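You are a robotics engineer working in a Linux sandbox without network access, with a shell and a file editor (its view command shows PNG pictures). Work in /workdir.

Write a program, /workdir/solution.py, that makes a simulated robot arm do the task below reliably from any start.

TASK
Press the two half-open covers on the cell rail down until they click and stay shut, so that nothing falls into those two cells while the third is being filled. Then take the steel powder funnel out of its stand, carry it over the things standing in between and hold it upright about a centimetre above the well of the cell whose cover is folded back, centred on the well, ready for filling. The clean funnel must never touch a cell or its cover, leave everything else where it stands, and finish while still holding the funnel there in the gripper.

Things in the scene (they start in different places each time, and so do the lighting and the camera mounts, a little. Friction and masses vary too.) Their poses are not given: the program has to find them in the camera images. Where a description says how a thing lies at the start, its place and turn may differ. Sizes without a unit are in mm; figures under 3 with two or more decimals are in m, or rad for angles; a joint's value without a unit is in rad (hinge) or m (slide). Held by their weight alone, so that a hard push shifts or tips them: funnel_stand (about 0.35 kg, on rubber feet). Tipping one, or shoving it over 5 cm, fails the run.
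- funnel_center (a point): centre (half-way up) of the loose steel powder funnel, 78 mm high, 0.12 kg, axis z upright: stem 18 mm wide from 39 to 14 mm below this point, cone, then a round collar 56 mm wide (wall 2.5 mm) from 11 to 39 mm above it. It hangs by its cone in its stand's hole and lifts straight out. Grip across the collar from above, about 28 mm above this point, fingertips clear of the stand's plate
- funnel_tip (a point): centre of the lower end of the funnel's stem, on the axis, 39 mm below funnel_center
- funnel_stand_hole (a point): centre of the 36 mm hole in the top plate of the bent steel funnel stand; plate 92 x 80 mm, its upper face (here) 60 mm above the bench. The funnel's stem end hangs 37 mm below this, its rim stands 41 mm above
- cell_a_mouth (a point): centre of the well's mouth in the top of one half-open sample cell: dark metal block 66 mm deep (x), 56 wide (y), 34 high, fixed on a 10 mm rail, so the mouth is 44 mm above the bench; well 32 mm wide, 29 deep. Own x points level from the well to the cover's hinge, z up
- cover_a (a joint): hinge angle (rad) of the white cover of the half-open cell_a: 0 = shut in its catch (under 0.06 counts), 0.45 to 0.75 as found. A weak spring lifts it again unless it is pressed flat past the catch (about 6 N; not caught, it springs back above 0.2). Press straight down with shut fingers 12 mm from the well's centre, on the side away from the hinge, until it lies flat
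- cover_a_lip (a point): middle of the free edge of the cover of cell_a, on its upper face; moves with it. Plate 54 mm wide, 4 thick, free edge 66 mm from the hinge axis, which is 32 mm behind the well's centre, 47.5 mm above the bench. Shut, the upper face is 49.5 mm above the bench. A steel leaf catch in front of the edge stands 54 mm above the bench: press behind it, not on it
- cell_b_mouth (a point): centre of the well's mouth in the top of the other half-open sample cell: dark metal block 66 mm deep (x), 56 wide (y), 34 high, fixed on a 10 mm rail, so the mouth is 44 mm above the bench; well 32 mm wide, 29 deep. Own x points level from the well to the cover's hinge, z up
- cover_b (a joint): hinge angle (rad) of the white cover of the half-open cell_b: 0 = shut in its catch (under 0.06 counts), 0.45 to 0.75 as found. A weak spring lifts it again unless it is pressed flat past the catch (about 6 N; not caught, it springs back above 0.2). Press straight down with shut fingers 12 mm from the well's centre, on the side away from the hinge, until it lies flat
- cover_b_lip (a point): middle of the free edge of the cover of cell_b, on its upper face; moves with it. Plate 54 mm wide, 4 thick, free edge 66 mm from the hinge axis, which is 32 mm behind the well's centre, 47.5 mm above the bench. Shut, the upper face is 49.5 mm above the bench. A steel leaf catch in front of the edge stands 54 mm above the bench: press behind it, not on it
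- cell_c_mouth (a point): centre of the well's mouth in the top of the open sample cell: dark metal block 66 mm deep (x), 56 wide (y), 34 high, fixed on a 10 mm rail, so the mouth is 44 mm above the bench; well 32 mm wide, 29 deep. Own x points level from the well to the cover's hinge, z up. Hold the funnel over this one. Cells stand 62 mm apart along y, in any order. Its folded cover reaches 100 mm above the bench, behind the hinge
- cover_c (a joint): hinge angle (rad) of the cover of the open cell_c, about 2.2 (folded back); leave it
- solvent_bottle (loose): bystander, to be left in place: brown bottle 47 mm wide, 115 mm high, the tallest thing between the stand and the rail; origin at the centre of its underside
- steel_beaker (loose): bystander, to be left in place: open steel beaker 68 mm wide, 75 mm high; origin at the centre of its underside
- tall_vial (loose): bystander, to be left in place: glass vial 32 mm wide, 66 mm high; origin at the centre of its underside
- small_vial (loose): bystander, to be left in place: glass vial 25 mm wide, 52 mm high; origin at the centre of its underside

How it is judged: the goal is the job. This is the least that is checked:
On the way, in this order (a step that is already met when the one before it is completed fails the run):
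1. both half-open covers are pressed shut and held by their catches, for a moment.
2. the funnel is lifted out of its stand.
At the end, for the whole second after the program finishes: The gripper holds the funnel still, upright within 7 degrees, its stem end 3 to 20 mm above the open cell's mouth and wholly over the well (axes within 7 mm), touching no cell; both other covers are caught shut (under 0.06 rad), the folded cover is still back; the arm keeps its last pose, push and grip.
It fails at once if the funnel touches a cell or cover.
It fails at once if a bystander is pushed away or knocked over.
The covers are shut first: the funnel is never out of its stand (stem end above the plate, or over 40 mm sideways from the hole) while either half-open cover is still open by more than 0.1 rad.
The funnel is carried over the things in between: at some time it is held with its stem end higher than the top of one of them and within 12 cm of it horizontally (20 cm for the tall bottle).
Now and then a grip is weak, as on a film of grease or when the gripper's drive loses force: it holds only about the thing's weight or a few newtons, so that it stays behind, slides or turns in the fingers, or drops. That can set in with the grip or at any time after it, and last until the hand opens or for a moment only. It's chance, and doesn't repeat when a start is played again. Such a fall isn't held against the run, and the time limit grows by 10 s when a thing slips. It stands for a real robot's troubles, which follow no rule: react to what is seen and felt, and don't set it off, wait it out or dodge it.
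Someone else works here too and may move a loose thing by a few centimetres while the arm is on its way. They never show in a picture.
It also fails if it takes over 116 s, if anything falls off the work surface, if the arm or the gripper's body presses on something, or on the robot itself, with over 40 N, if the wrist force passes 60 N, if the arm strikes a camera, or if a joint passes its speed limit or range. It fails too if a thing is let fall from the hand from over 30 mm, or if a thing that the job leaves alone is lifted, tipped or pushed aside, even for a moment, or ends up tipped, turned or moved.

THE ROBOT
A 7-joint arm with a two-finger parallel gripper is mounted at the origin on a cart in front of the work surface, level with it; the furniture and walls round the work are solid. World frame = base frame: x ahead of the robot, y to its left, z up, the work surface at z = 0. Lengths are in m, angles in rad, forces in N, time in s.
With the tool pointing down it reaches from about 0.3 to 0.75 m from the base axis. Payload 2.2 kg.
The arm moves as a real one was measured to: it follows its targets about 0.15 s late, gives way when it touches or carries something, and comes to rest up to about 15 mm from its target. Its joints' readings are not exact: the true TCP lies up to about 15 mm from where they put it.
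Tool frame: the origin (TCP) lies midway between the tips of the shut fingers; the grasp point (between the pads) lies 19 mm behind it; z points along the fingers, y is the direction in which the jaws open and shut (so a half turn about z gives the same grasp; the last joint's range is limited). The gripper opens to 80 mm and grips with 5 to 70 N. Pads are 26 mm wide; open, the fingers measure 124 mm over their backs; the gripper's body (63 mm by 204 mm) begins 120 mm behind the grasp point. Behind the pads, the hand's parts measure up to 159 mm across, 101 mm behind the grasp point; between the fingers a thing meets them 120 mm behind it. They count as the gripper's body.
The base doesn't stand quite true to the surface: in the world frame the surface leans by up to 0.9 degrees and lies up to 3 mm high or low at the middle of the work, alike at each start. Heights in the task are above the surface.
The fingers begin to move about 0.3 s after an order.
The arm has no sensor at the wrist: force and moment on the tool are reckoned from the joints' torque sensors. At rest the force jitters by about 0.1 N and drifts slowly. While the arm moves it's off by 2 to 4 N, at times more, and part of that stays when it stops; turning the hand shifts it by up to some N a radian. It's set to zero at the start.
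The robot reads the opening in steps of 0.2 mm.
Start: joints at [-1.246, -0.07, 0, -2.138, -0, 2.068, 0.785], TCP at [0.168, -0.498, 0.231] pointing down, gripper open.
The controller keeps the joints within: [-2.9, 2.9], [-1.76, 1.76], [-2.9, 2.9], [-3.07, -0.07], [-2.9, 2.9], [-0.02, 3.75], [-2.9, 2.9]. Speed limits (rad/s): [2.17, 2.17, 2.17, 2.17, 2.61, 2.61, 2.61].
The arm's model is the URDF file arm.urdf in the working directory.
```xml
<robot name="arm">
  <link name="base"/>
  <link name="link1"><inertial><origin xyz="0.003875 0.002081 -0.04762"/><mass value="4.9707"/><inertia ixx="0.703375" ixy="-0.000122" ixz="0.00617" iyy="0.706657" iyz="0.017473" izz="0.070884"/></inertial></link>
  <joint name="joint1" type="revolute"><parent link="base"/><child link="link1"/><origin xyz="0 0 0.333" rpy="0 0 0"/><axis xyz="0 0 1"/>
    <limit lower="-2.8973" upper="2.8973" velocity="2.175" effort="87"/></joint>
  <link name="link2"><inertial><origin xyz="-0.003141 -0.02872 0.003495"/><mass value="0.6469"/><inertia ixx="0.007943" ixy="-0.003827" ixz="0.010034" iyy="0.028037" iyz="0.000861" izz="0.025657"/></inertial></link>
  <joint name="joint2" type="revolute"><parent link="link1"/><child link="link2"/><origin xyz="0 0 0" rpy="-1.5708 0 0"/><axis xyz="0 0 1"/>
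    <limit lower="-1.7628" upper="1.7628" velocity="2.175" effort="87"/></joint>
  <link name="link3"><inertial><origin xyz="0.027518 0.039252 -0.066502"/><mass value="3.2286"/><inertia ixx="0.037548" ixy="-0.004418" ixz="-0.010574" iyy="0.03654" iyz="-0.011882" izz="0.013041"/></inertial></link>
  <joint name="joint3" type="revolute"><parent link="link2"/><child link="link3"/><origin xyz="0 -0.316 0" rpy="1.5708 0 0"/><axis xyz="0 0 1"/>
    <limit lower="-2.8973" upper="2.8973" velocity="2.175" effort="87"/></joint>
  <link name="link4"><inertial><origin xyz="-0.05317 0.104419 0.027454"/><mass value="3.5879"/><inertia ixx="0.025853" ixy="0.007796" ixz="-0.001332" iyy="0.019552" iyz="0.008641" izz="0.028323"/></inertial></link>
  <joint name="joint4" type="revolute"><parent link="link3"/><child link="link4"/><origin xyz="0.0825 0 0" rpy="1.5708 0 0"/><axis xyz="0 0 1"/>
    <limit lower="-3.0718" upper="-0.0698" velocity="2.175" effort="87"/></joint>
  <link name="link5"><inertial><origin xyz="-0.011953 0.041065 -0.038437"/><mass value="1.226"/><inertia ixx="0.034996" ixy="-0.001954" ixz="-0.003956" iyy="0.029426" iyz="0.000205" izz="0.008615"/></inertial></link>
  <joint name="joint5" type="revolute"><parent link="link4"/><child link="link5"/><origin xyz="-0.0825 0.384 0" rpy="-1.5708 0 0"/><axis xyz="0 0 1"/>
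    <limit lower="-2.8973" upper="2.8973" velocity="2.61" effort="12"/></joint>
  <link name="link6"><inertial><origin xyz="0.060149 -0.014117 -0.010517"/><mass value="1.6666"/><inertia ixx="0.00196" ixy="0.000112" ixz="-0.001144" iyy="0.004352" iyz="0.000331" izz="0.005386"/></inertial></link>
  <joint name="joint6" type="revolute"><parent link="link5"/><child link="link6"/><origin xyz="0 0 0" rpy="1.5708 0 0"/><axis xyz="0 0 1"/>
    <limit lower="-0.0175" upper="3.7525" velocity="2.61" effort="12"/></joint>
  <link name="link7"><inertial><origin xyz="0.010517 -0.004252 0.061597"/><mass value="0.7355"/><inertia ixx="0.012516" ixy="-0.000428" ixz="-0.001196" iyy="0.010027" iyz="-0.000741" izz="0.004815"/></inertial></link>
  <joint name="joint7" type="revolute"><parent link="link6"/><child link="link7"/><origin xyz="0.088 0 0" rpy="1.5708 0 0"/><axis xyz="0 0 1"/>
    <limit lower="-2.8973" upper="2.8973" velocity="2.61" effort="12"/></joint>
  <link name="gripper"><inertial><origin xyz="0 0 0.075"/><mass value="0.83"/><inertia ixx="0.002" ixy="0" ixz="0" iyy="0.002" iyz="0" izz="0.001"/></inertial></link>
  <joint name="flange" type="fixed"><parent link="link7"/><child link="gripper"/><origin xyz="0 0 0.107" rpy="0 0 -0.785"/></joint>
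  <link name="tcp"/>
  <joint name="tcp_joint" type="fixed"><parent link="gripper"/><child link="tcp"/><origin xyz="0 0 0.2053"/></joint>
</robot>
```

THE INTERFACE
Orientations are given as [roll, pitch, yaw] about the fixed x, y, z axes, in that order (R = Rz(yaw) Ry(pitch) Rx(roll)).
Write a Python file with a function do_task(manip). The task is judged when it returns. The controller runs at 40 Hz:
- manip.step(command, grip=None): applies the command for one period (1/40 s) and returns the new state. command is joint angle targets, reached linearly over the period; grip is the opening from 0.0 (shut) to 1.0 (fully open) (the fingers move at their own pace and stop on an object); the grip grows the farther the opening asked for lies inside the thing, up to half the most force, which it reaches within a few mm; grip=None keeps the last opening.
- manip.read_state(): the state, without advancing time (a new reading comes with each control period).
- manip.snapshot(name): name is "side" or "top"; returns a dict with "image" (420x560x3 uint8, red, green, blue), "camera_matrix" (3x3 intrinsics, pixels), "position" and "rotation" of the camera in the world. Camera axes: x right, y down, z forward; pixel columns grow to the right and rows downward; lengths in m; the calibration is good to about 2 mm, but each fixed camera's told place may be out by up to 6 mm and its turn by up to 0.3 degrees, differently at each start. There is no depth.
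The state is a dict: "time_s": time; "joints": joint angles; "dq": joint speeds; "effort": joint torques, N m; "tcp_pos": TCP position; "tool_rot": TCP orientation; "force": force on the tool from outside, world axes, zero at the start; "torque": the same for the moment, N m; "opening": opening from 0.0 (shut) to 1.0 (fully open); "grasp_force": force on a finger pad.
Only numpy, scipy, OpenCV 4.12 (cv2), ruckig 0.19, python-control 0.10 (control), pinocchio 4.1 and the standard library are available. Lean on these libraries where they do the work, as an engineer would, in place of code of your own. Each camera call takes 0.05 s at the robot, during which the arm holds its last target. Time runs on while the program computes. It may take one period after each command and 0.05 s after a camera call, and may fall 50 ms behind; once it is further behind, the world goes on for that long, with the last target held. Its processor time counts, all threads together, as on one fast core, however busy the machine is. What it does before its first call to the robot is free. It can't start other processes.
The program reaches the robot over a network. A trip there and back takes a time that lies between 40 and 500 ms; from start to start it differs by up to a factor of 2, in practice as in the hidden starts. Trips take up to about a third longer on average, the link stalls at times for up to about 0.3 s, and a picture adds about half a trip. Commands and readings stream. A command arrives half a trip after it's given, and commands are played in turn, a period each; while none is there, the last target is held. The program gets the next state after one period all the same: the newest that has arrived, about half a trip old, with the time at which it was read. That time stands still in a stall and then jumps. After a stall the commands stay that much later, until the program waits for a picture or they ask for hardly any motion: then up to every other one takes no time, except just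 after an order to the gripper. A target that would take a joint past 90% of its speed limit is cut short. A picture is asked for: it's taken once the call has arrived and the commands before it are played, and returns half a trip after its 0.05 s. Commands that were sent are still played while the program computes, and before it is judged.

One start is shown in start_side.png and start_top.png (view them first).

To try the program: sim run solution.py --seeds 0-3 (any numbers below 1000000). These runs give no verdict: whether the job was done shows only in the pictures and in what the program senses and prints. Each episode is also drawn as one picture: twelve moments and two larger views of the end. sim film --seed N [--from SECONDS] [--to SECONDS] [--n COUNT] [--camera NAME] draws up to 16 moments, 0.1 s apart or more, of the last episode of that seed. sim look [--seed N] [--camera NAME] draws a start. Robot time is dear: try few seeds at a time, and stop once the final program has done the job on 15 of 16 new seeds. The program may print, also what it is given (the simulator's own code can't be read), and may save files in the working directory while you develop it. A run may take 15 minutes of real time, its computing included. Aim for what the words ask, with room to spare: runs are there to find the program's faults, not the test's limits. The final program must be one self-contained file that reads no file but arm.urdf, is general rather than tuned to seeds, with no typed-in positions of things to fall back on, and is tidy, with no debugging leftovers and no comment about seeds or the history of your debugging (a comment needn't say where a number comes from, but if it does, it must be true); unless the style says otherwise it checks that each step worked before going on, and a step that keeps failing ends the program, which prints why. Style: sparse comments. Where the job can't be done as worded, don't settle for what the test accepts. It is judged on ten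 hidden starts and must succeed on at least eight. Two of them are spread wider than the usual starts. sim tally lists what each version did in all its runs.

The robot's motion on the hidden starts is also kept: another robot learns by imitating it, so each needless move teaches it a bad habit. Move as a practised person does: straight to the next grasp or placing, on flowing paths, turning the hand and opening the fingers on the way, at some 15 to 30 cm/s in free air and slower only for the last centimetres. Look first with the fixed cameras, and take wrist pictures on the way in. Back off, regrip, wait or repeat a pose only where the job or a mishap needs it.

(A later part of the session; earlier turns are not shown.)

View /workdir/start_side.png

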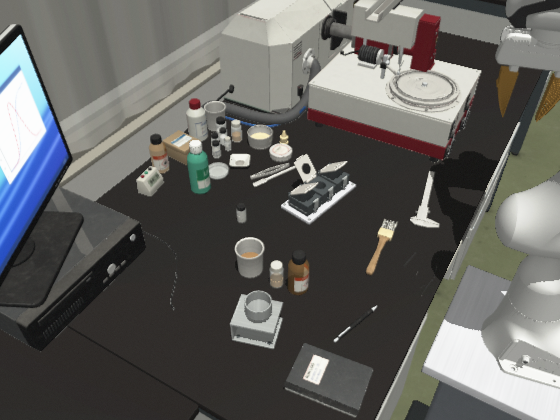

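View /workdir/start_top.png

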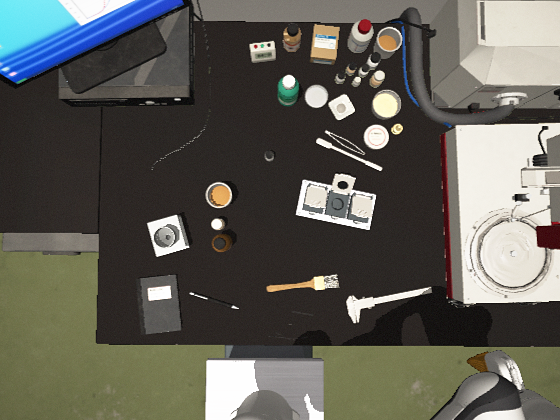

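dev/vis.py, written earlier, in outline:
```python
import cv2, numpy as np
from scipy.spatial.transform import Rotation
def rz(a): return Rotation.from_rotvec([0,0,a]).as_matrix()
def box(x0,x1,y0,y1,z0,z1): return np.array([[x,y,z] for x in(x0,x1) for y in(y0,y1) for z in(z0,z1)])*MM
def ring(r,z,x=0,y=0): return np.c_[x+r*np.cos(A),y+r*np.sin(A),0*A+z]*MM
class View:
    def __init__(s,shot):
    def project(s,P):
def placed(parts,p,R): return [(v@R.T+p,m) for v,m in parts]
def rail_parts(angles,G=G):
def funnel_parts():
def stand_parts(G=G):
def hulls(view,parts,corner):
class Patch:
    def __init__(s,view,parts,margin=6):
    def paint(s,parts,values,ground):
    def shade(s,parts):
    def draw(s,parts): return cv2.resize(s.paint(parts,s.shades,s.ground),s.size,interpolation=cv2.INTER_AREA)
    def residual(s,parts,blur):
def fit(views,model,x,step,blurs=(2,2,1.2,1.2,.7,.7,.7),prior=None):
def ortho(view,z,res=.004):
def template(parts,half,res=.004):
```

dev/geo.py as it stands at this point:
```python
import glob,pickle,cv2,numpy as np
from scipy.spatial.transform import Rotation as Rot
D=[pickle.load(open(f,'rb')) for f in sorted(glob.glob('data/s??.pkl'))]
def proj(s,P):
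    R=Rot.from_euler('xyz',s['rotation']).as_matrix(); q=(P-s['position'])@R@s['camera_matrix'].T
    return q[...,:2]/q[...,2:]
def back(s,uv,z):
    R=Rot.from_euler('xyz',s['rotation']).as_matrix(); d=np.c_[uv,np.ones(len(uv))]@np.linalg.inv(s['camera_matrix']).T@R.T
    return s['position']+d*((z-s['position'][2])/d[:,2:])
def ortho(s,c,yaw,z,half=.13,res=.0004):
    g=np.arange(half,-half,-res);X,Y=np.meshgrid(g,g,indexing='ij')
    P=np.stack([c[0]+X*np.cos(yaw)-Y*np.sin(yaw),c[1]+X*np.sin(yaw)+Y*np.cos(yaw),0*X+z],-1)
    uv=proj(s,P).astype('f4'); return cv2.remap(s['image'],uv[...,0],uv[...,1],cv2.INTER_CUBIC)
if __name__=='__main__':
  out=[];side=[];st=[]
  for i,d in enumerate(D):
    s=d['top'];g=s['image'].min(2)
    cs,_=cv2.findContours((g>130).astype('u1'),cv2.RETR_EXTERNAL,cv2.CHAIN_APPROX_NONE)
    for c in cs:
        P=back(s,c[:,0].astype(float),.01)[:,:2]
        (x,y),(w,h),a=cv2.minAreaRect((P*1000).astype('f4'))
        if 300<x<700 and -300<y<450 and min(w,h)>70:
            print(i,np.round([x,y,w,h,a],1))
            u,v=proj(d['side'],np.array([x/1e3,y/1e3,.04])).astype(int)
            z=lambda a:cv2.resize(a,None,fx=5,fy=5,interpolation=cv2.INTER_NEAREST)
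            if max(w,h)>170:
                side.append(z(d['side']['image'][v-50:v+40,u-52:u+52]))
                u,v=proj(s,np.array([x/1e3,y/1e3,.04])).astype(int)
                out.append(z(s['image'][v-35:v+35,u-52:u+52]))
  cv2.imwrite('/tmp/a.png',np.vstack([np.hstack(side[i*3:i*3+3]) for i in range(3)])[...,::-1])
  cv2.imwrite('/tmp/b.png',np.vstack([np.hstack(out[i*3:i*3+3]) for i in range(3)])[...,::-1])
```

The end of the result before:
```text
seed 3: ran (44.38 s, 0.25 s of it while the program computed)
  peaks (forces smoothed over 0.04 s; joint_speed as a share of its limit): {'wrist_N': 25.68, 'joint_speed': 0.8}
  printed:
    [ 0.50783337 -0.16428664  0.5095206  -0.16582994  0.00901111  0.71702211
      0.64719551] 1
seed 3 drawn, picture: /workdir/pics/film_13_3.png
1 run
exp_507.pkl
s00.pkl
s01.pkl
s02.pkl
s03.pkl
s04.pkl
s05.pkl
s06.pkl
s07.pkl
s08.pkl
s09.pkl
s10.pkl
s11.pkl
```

```bash
cd /workdir; cat > dev/plot.py <<'E'
import cv2,numpy as np
def plot(t,panels,name,W=1800,H=230):
    out=[]
    for title,Y in panels:
        Y=np.array(Y).reshape(len(t),-1);im=np.full((H,W,3),255,'u1');lo,hi=Y.min(),Y.max()+1e-9
        X=60+(t-t[0])/(t[-1]-t[0])*(W-70);fy=lambda v:H-15-(v-lo)/(hi-lo)*(H-30)
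        for v in np.linspace(lo,hi,5): cv2.line(im,(60,int(fy(v))),(W,int(fy(v))),(220,)*3);cv2.putText(im,'%.1f'%v,(0,int(fy(v))),0,.4,0)
        cv2.line(im,(60,int(fy(0))),(W,int(fy(0))),(120,)*3)
        for s in range(int(t[0])+1,int(t[-1])+1):
            x=int(60+(s-t[0])/(t[-1]-t[0])*(W-70));cv2.line(im,(x,0),(x,H),(230,)*3);cv2.putText(im,str(s),(x,H-2),0,.35,0)
        for y,c in zip(Y.T,[(0,0,255),(0,160,0),(255,0,0),(0,0,0),(200,0,200),(0,170,220),(200,200,0)]): cv2.polylines(im,[np.c_[X,fy(y)].astype('i4')],False,c,1,cv2.LINE_AA)
        cv2.putText(im,title,(70,14),0,.5,0);out.append(im)
    cv2.imwrite(name,np.vstack(out))
E
python3 - <<'E'
import sys;sys.path.insert(0,'dev')
from plot import *;from vis import *
import pickle
np.set_printoptions(precision=1,suppress=True,linewidth=200)
L,P,x,o=pickle.load(open('data/exp_507.pkl','rb'))
t=np.arange(len(L))/40;q=np.array([l[0] for l in L]);p=np.array([l[1] for l in L]);g=lambda k:np.array([l[2][k] for l in L])
n=14;sh=lambda a:np.r_[np.repeat(a[:1],n,0),a[:-n]]
plot(t,[('z',np.c_[p[:,2],g('tcp_pos')[:,2]]*1e3),('err',np.clip((g('tcp_pos')-sh(p))*1e3,-25,25)),('qerr mrad',np.clip((g('joints')-sh(q))*1e3,-30,30)),('F',g('force')),('dt',np.c_[np.diff(g('time_s'),prepend=.7)*40,g('opening')*10])],'/tmp/a.png')
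ims=[]
for d in P[1:]:
    v=View(d['side']);u,w=v.project(d['state']['tcp_pos']).astype(int);print(d['i']/40,d['state']['tcp_pos']*1e3,d['state']['force'],d['state']['time_s'],d['state']['opening'])
    im=cv2.resize(v.image[w-75:w+35,u-45:u+45],None,fx=5,fy=5,interpolation=cv2.INTER_NEAREST)[...,::-1].copy();cv2.circle(im,tuple(((v.project(d['state']['tcp_pos'])-[u-45,w-75]+.5)*5).astype(int)),3,(0,255,0),-1);ims.append(im)
ims.append(ims[0]*0)
cv2.imwrite('/tmp/b.png',np.vstack([np.hstack(ims[i*4:i*4+4]) for i in range(3)]))
cv2.imwrite('/tmp/c.png',np.vstack([np.hstack([P[i]['top']['image'],P[i]['side']['image']]) for i in(1,-1)])[...,::-1])
E
```

View /tmp/a.png

View /tmp/b.png

View /tmp/c.png

```text
5.0 [ 500.4 -224.8  124.5] [ 0.  -0.  -1.2] 6.875 0.00484472049689441
8.925 [ 499.7 -224.3   51.8] [-5.8  1.5 18.7] 11.2667 0.00484472049689441
10.525 [ 507.8 -227.9  124.3] [-1.8 -1.6 -3.2] 13.35 0.00484472049689441
12.525 [ 504.9 -103.3  121.2] [-1.2 -2.5 -2.4] 16.2417 0.00484472049689441
16.2 [ 498.2 -101.7   51.9] [-7.2 -0.2 18.8] 20.4 0.00484472049689441
17.8 [ 507.3 -104.   124. ] [-0.4 -0.3 -0.3] 22.425 0.00484472049689441
29.6 [419.3 328.2 189. ] [-1.8 -0.4 -3.1] 34.7 0.00484472049689441
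31.3 [419.3 328.2 189. ] [-0.8 -0.3 -1.9] 36.825 0.00484472049689441
32.9 [419.3 328.2 189. ] [-0.7 -0.4 -1.9] 38.9167 1.0004347826086957
34.2 [418.8 328.7 189. ] [-2.  -2.1 -2.8] 40.675 1.0004347826086957
35.5 [418.8 328.7 189. ] [-2.1 -2.9 -2.9] 42.8667 1.0004347826086957
```

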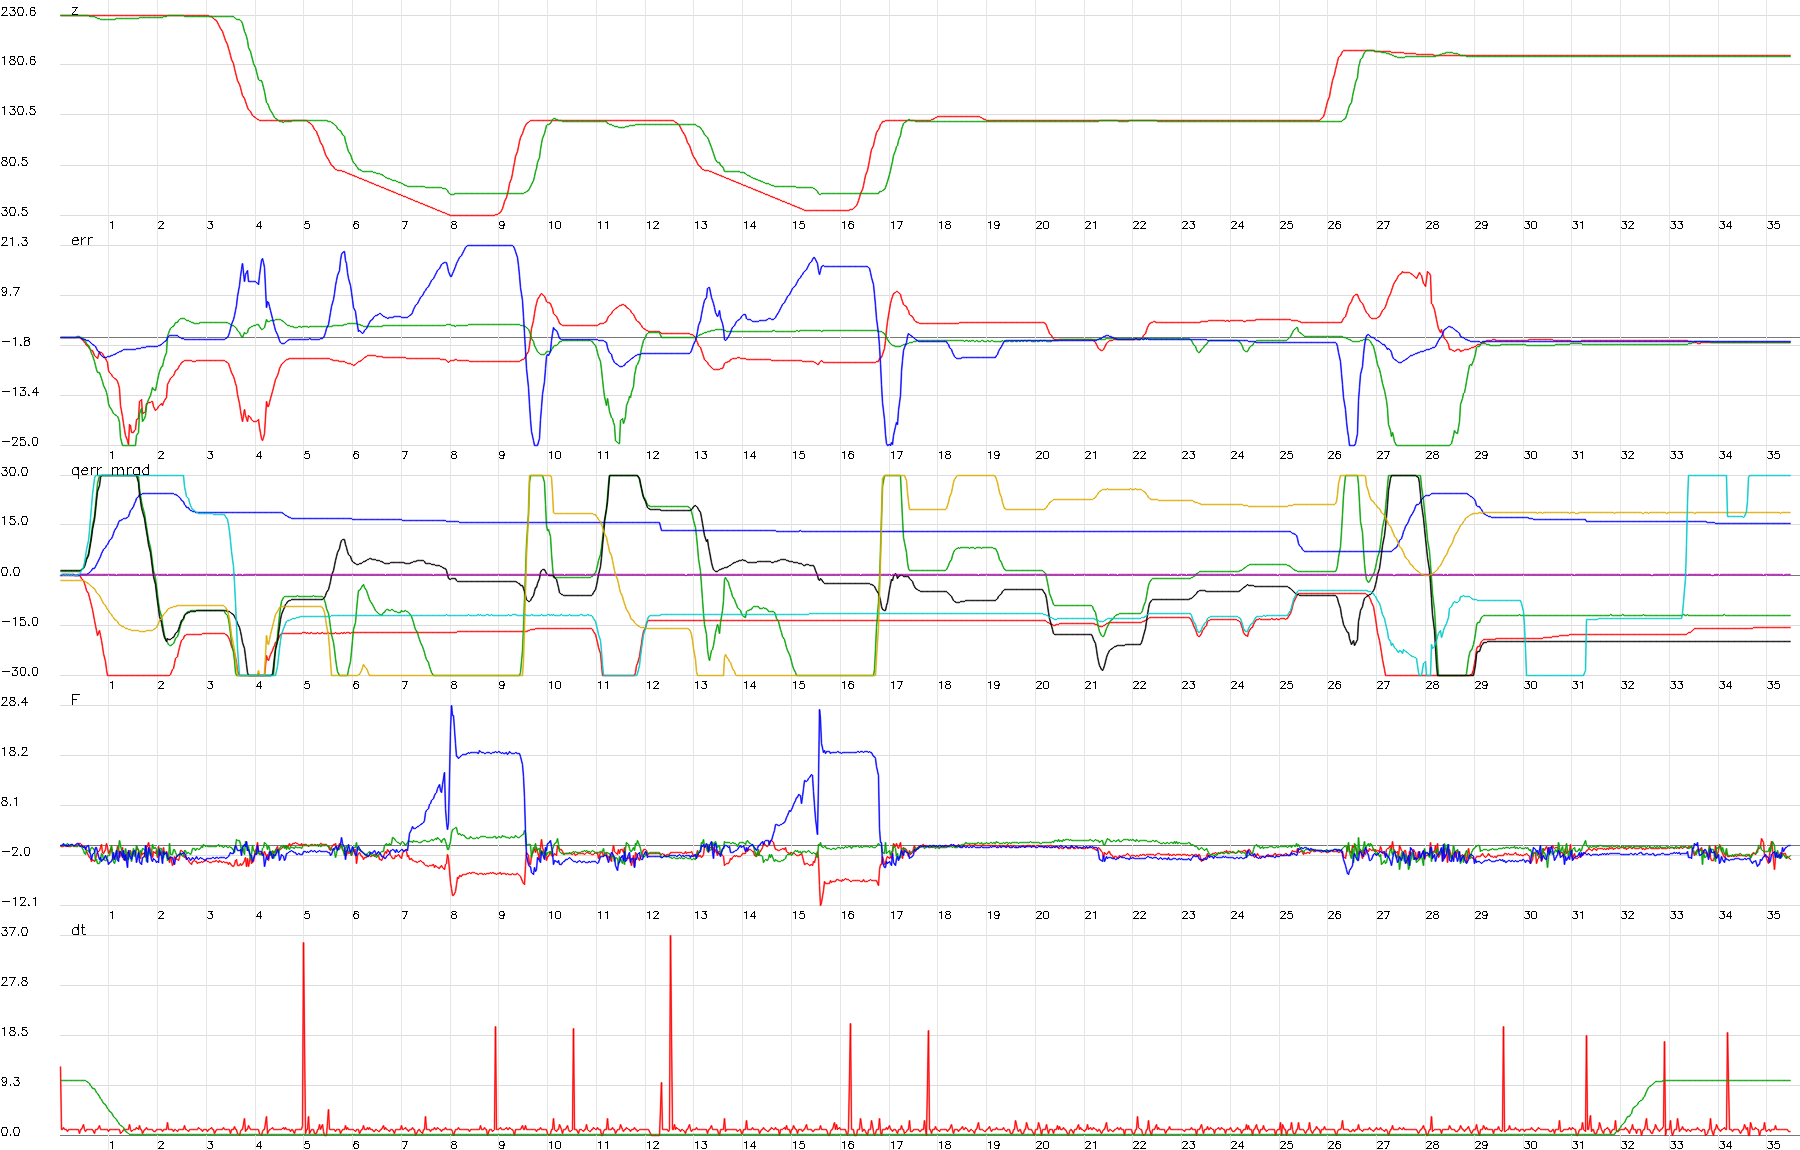

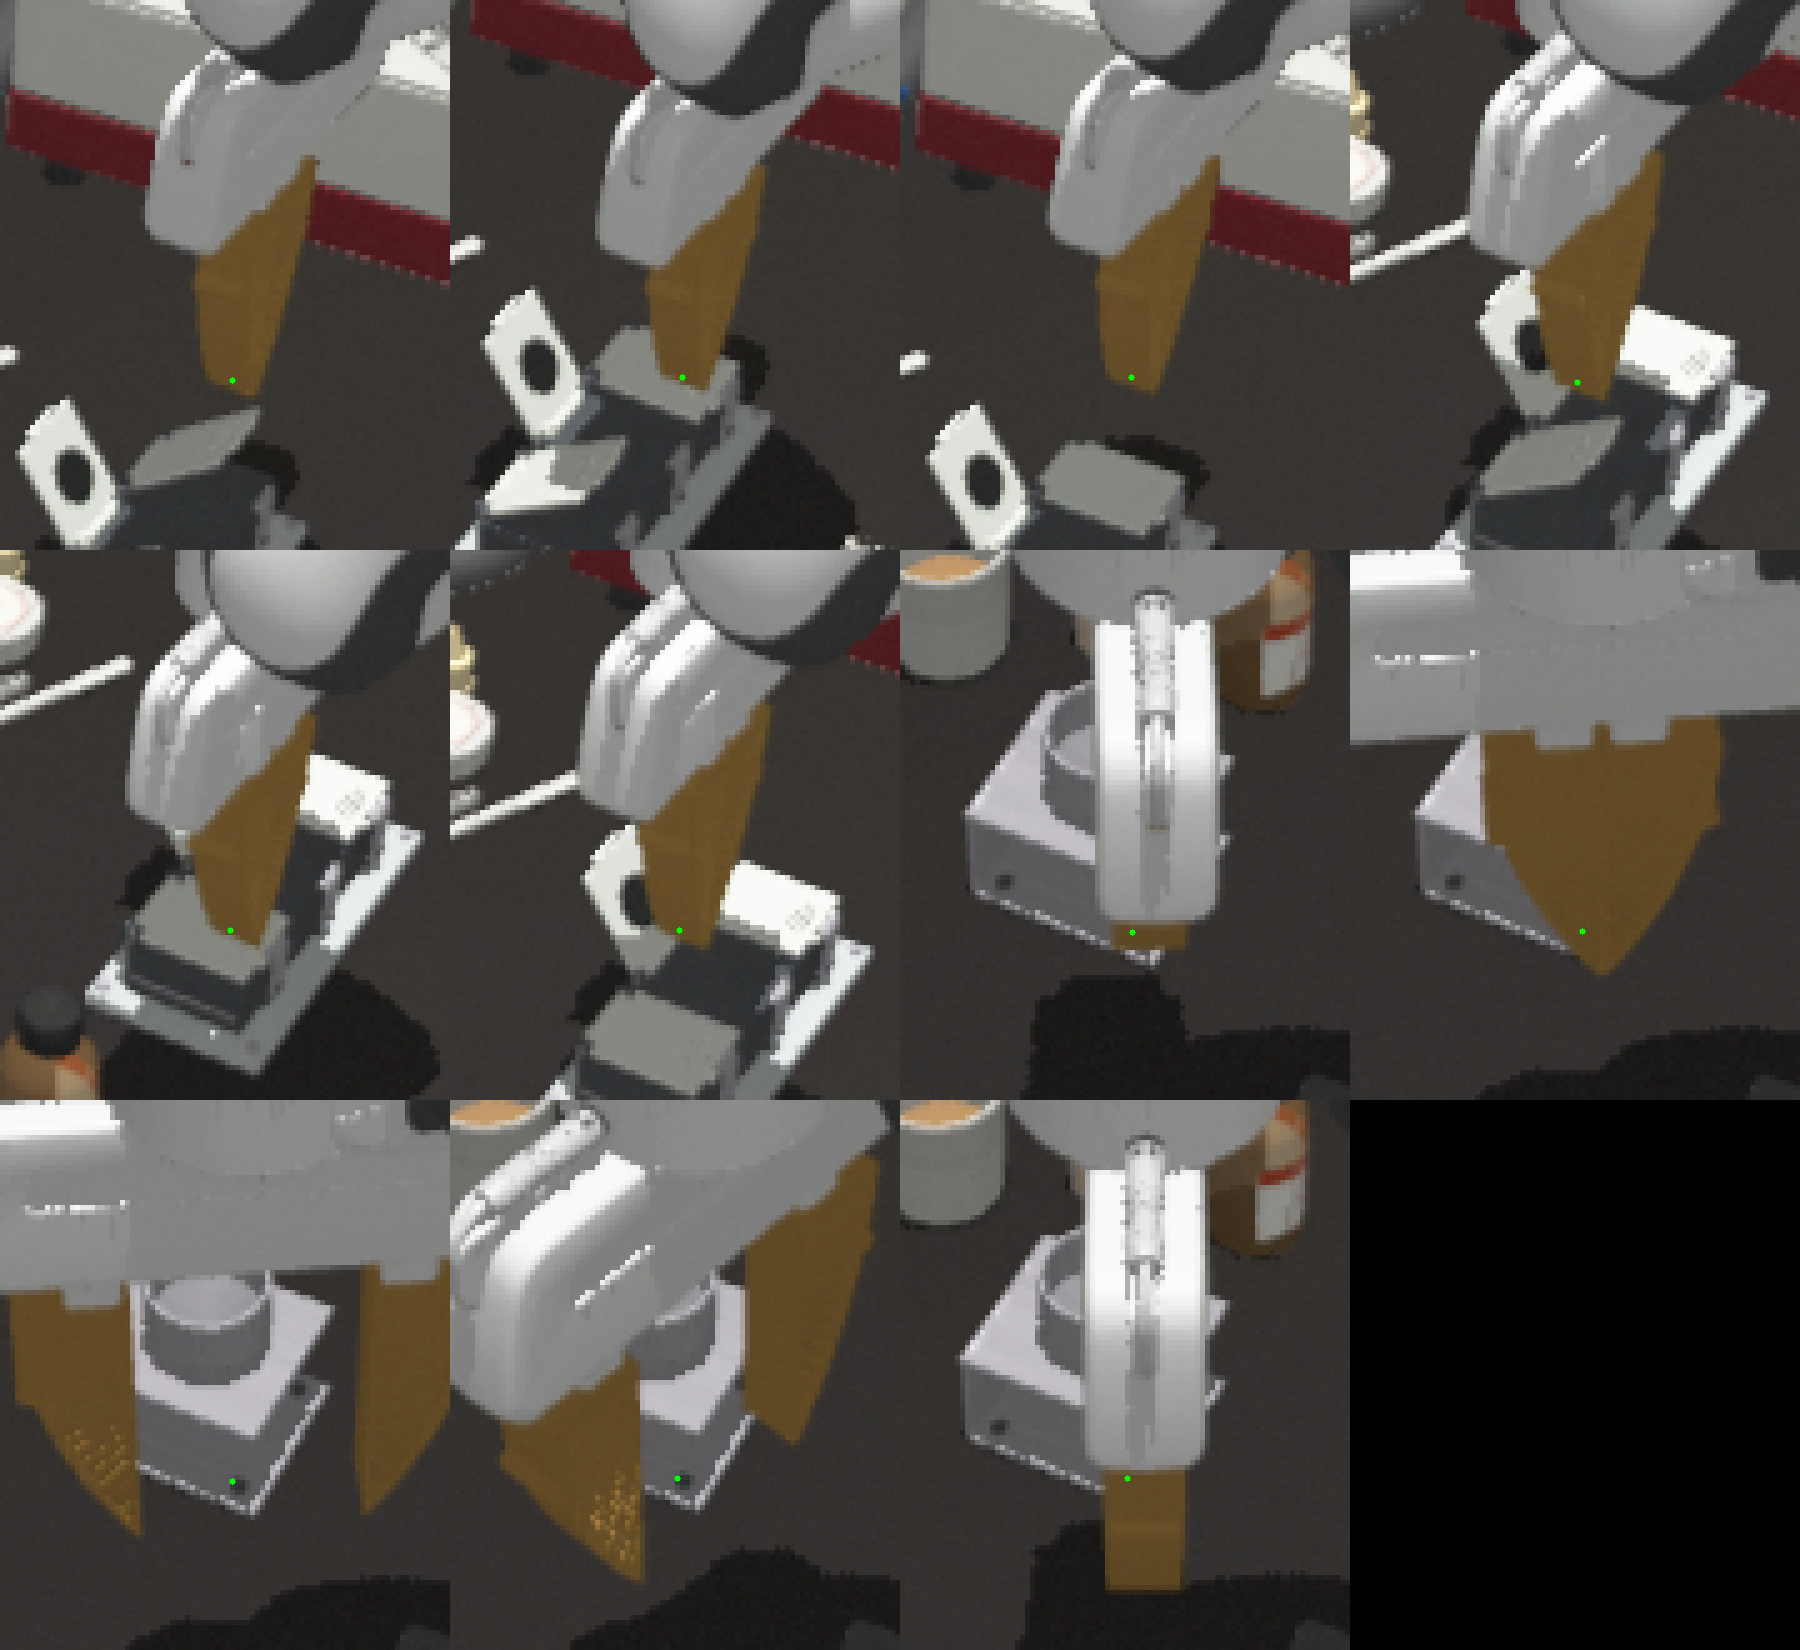

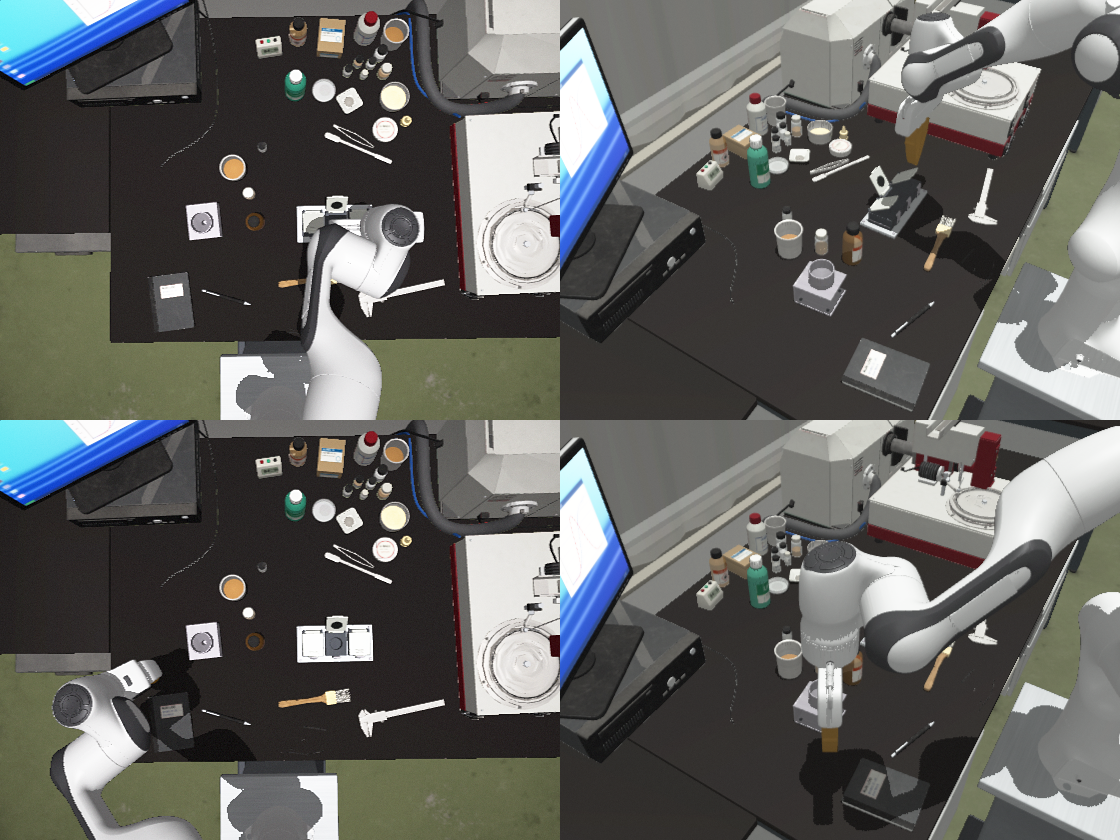

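```bash
cd /workdir; cat > dev/ident.py <<'E'
import sys;sys.path.insert(0,'dev')
from plot import *
import pickle,pinocchio as pin
np.set_printoptions(precision=2,suppress=True,linewidth=200)
L,P,x,o=pickle.load(open('data/exp_507.pkl','rb'))
m=pin.buildModelFromUrdf('arm.urdf');d=m.createData()
t=np.arange(len(L))/40;qc=np.array([l[0] for l in L]);g=lambda k:np.array([l[2][k] for l in L])
q=g('joints');dq=g('dq');n=12;qd=np.r_[np.repeat(qc[:1],n,0),qc[:-n]]
J=np.array([pin.computeFrameJacobian(m,d,a,m.getFrameId('gripper'),pin.LOCAL_WORLD_ALIGNED) for a in q])
JT=np.array([pin.computeFrameJacobian(m,d,a,m.getFrameId('tcp'),pin.LOCAL_WORLD_ALIGNED) for a in q])
Gv=np.array([pin.computeGeneralizedGravity(m,d,a).copy() for a in q])
K=np.diag([40,30,50,25,35,25,10.])+np.einsum('nij,i,nik->njk',J,[750,750,750,15,15,15],J)
tau=np.einsum('njk,nk->nj',K,qd-q);ex=np.einsum('nij,ni->nj',JT,np.c_[g('force'),g('torque')])
plot(t,[('j%d'%(j+1),np.clip(np.c_[tau[:,j],(g('effort')-Gv)[:,j],np.clip(dq[:,j]*30,-1,1),tau[:,j]+ex[:,j]],-4,4)) for j in range(7)],'/tmp/a.png',H=220)
E
python3 dev/ident.py
```

View /tmp/a.png

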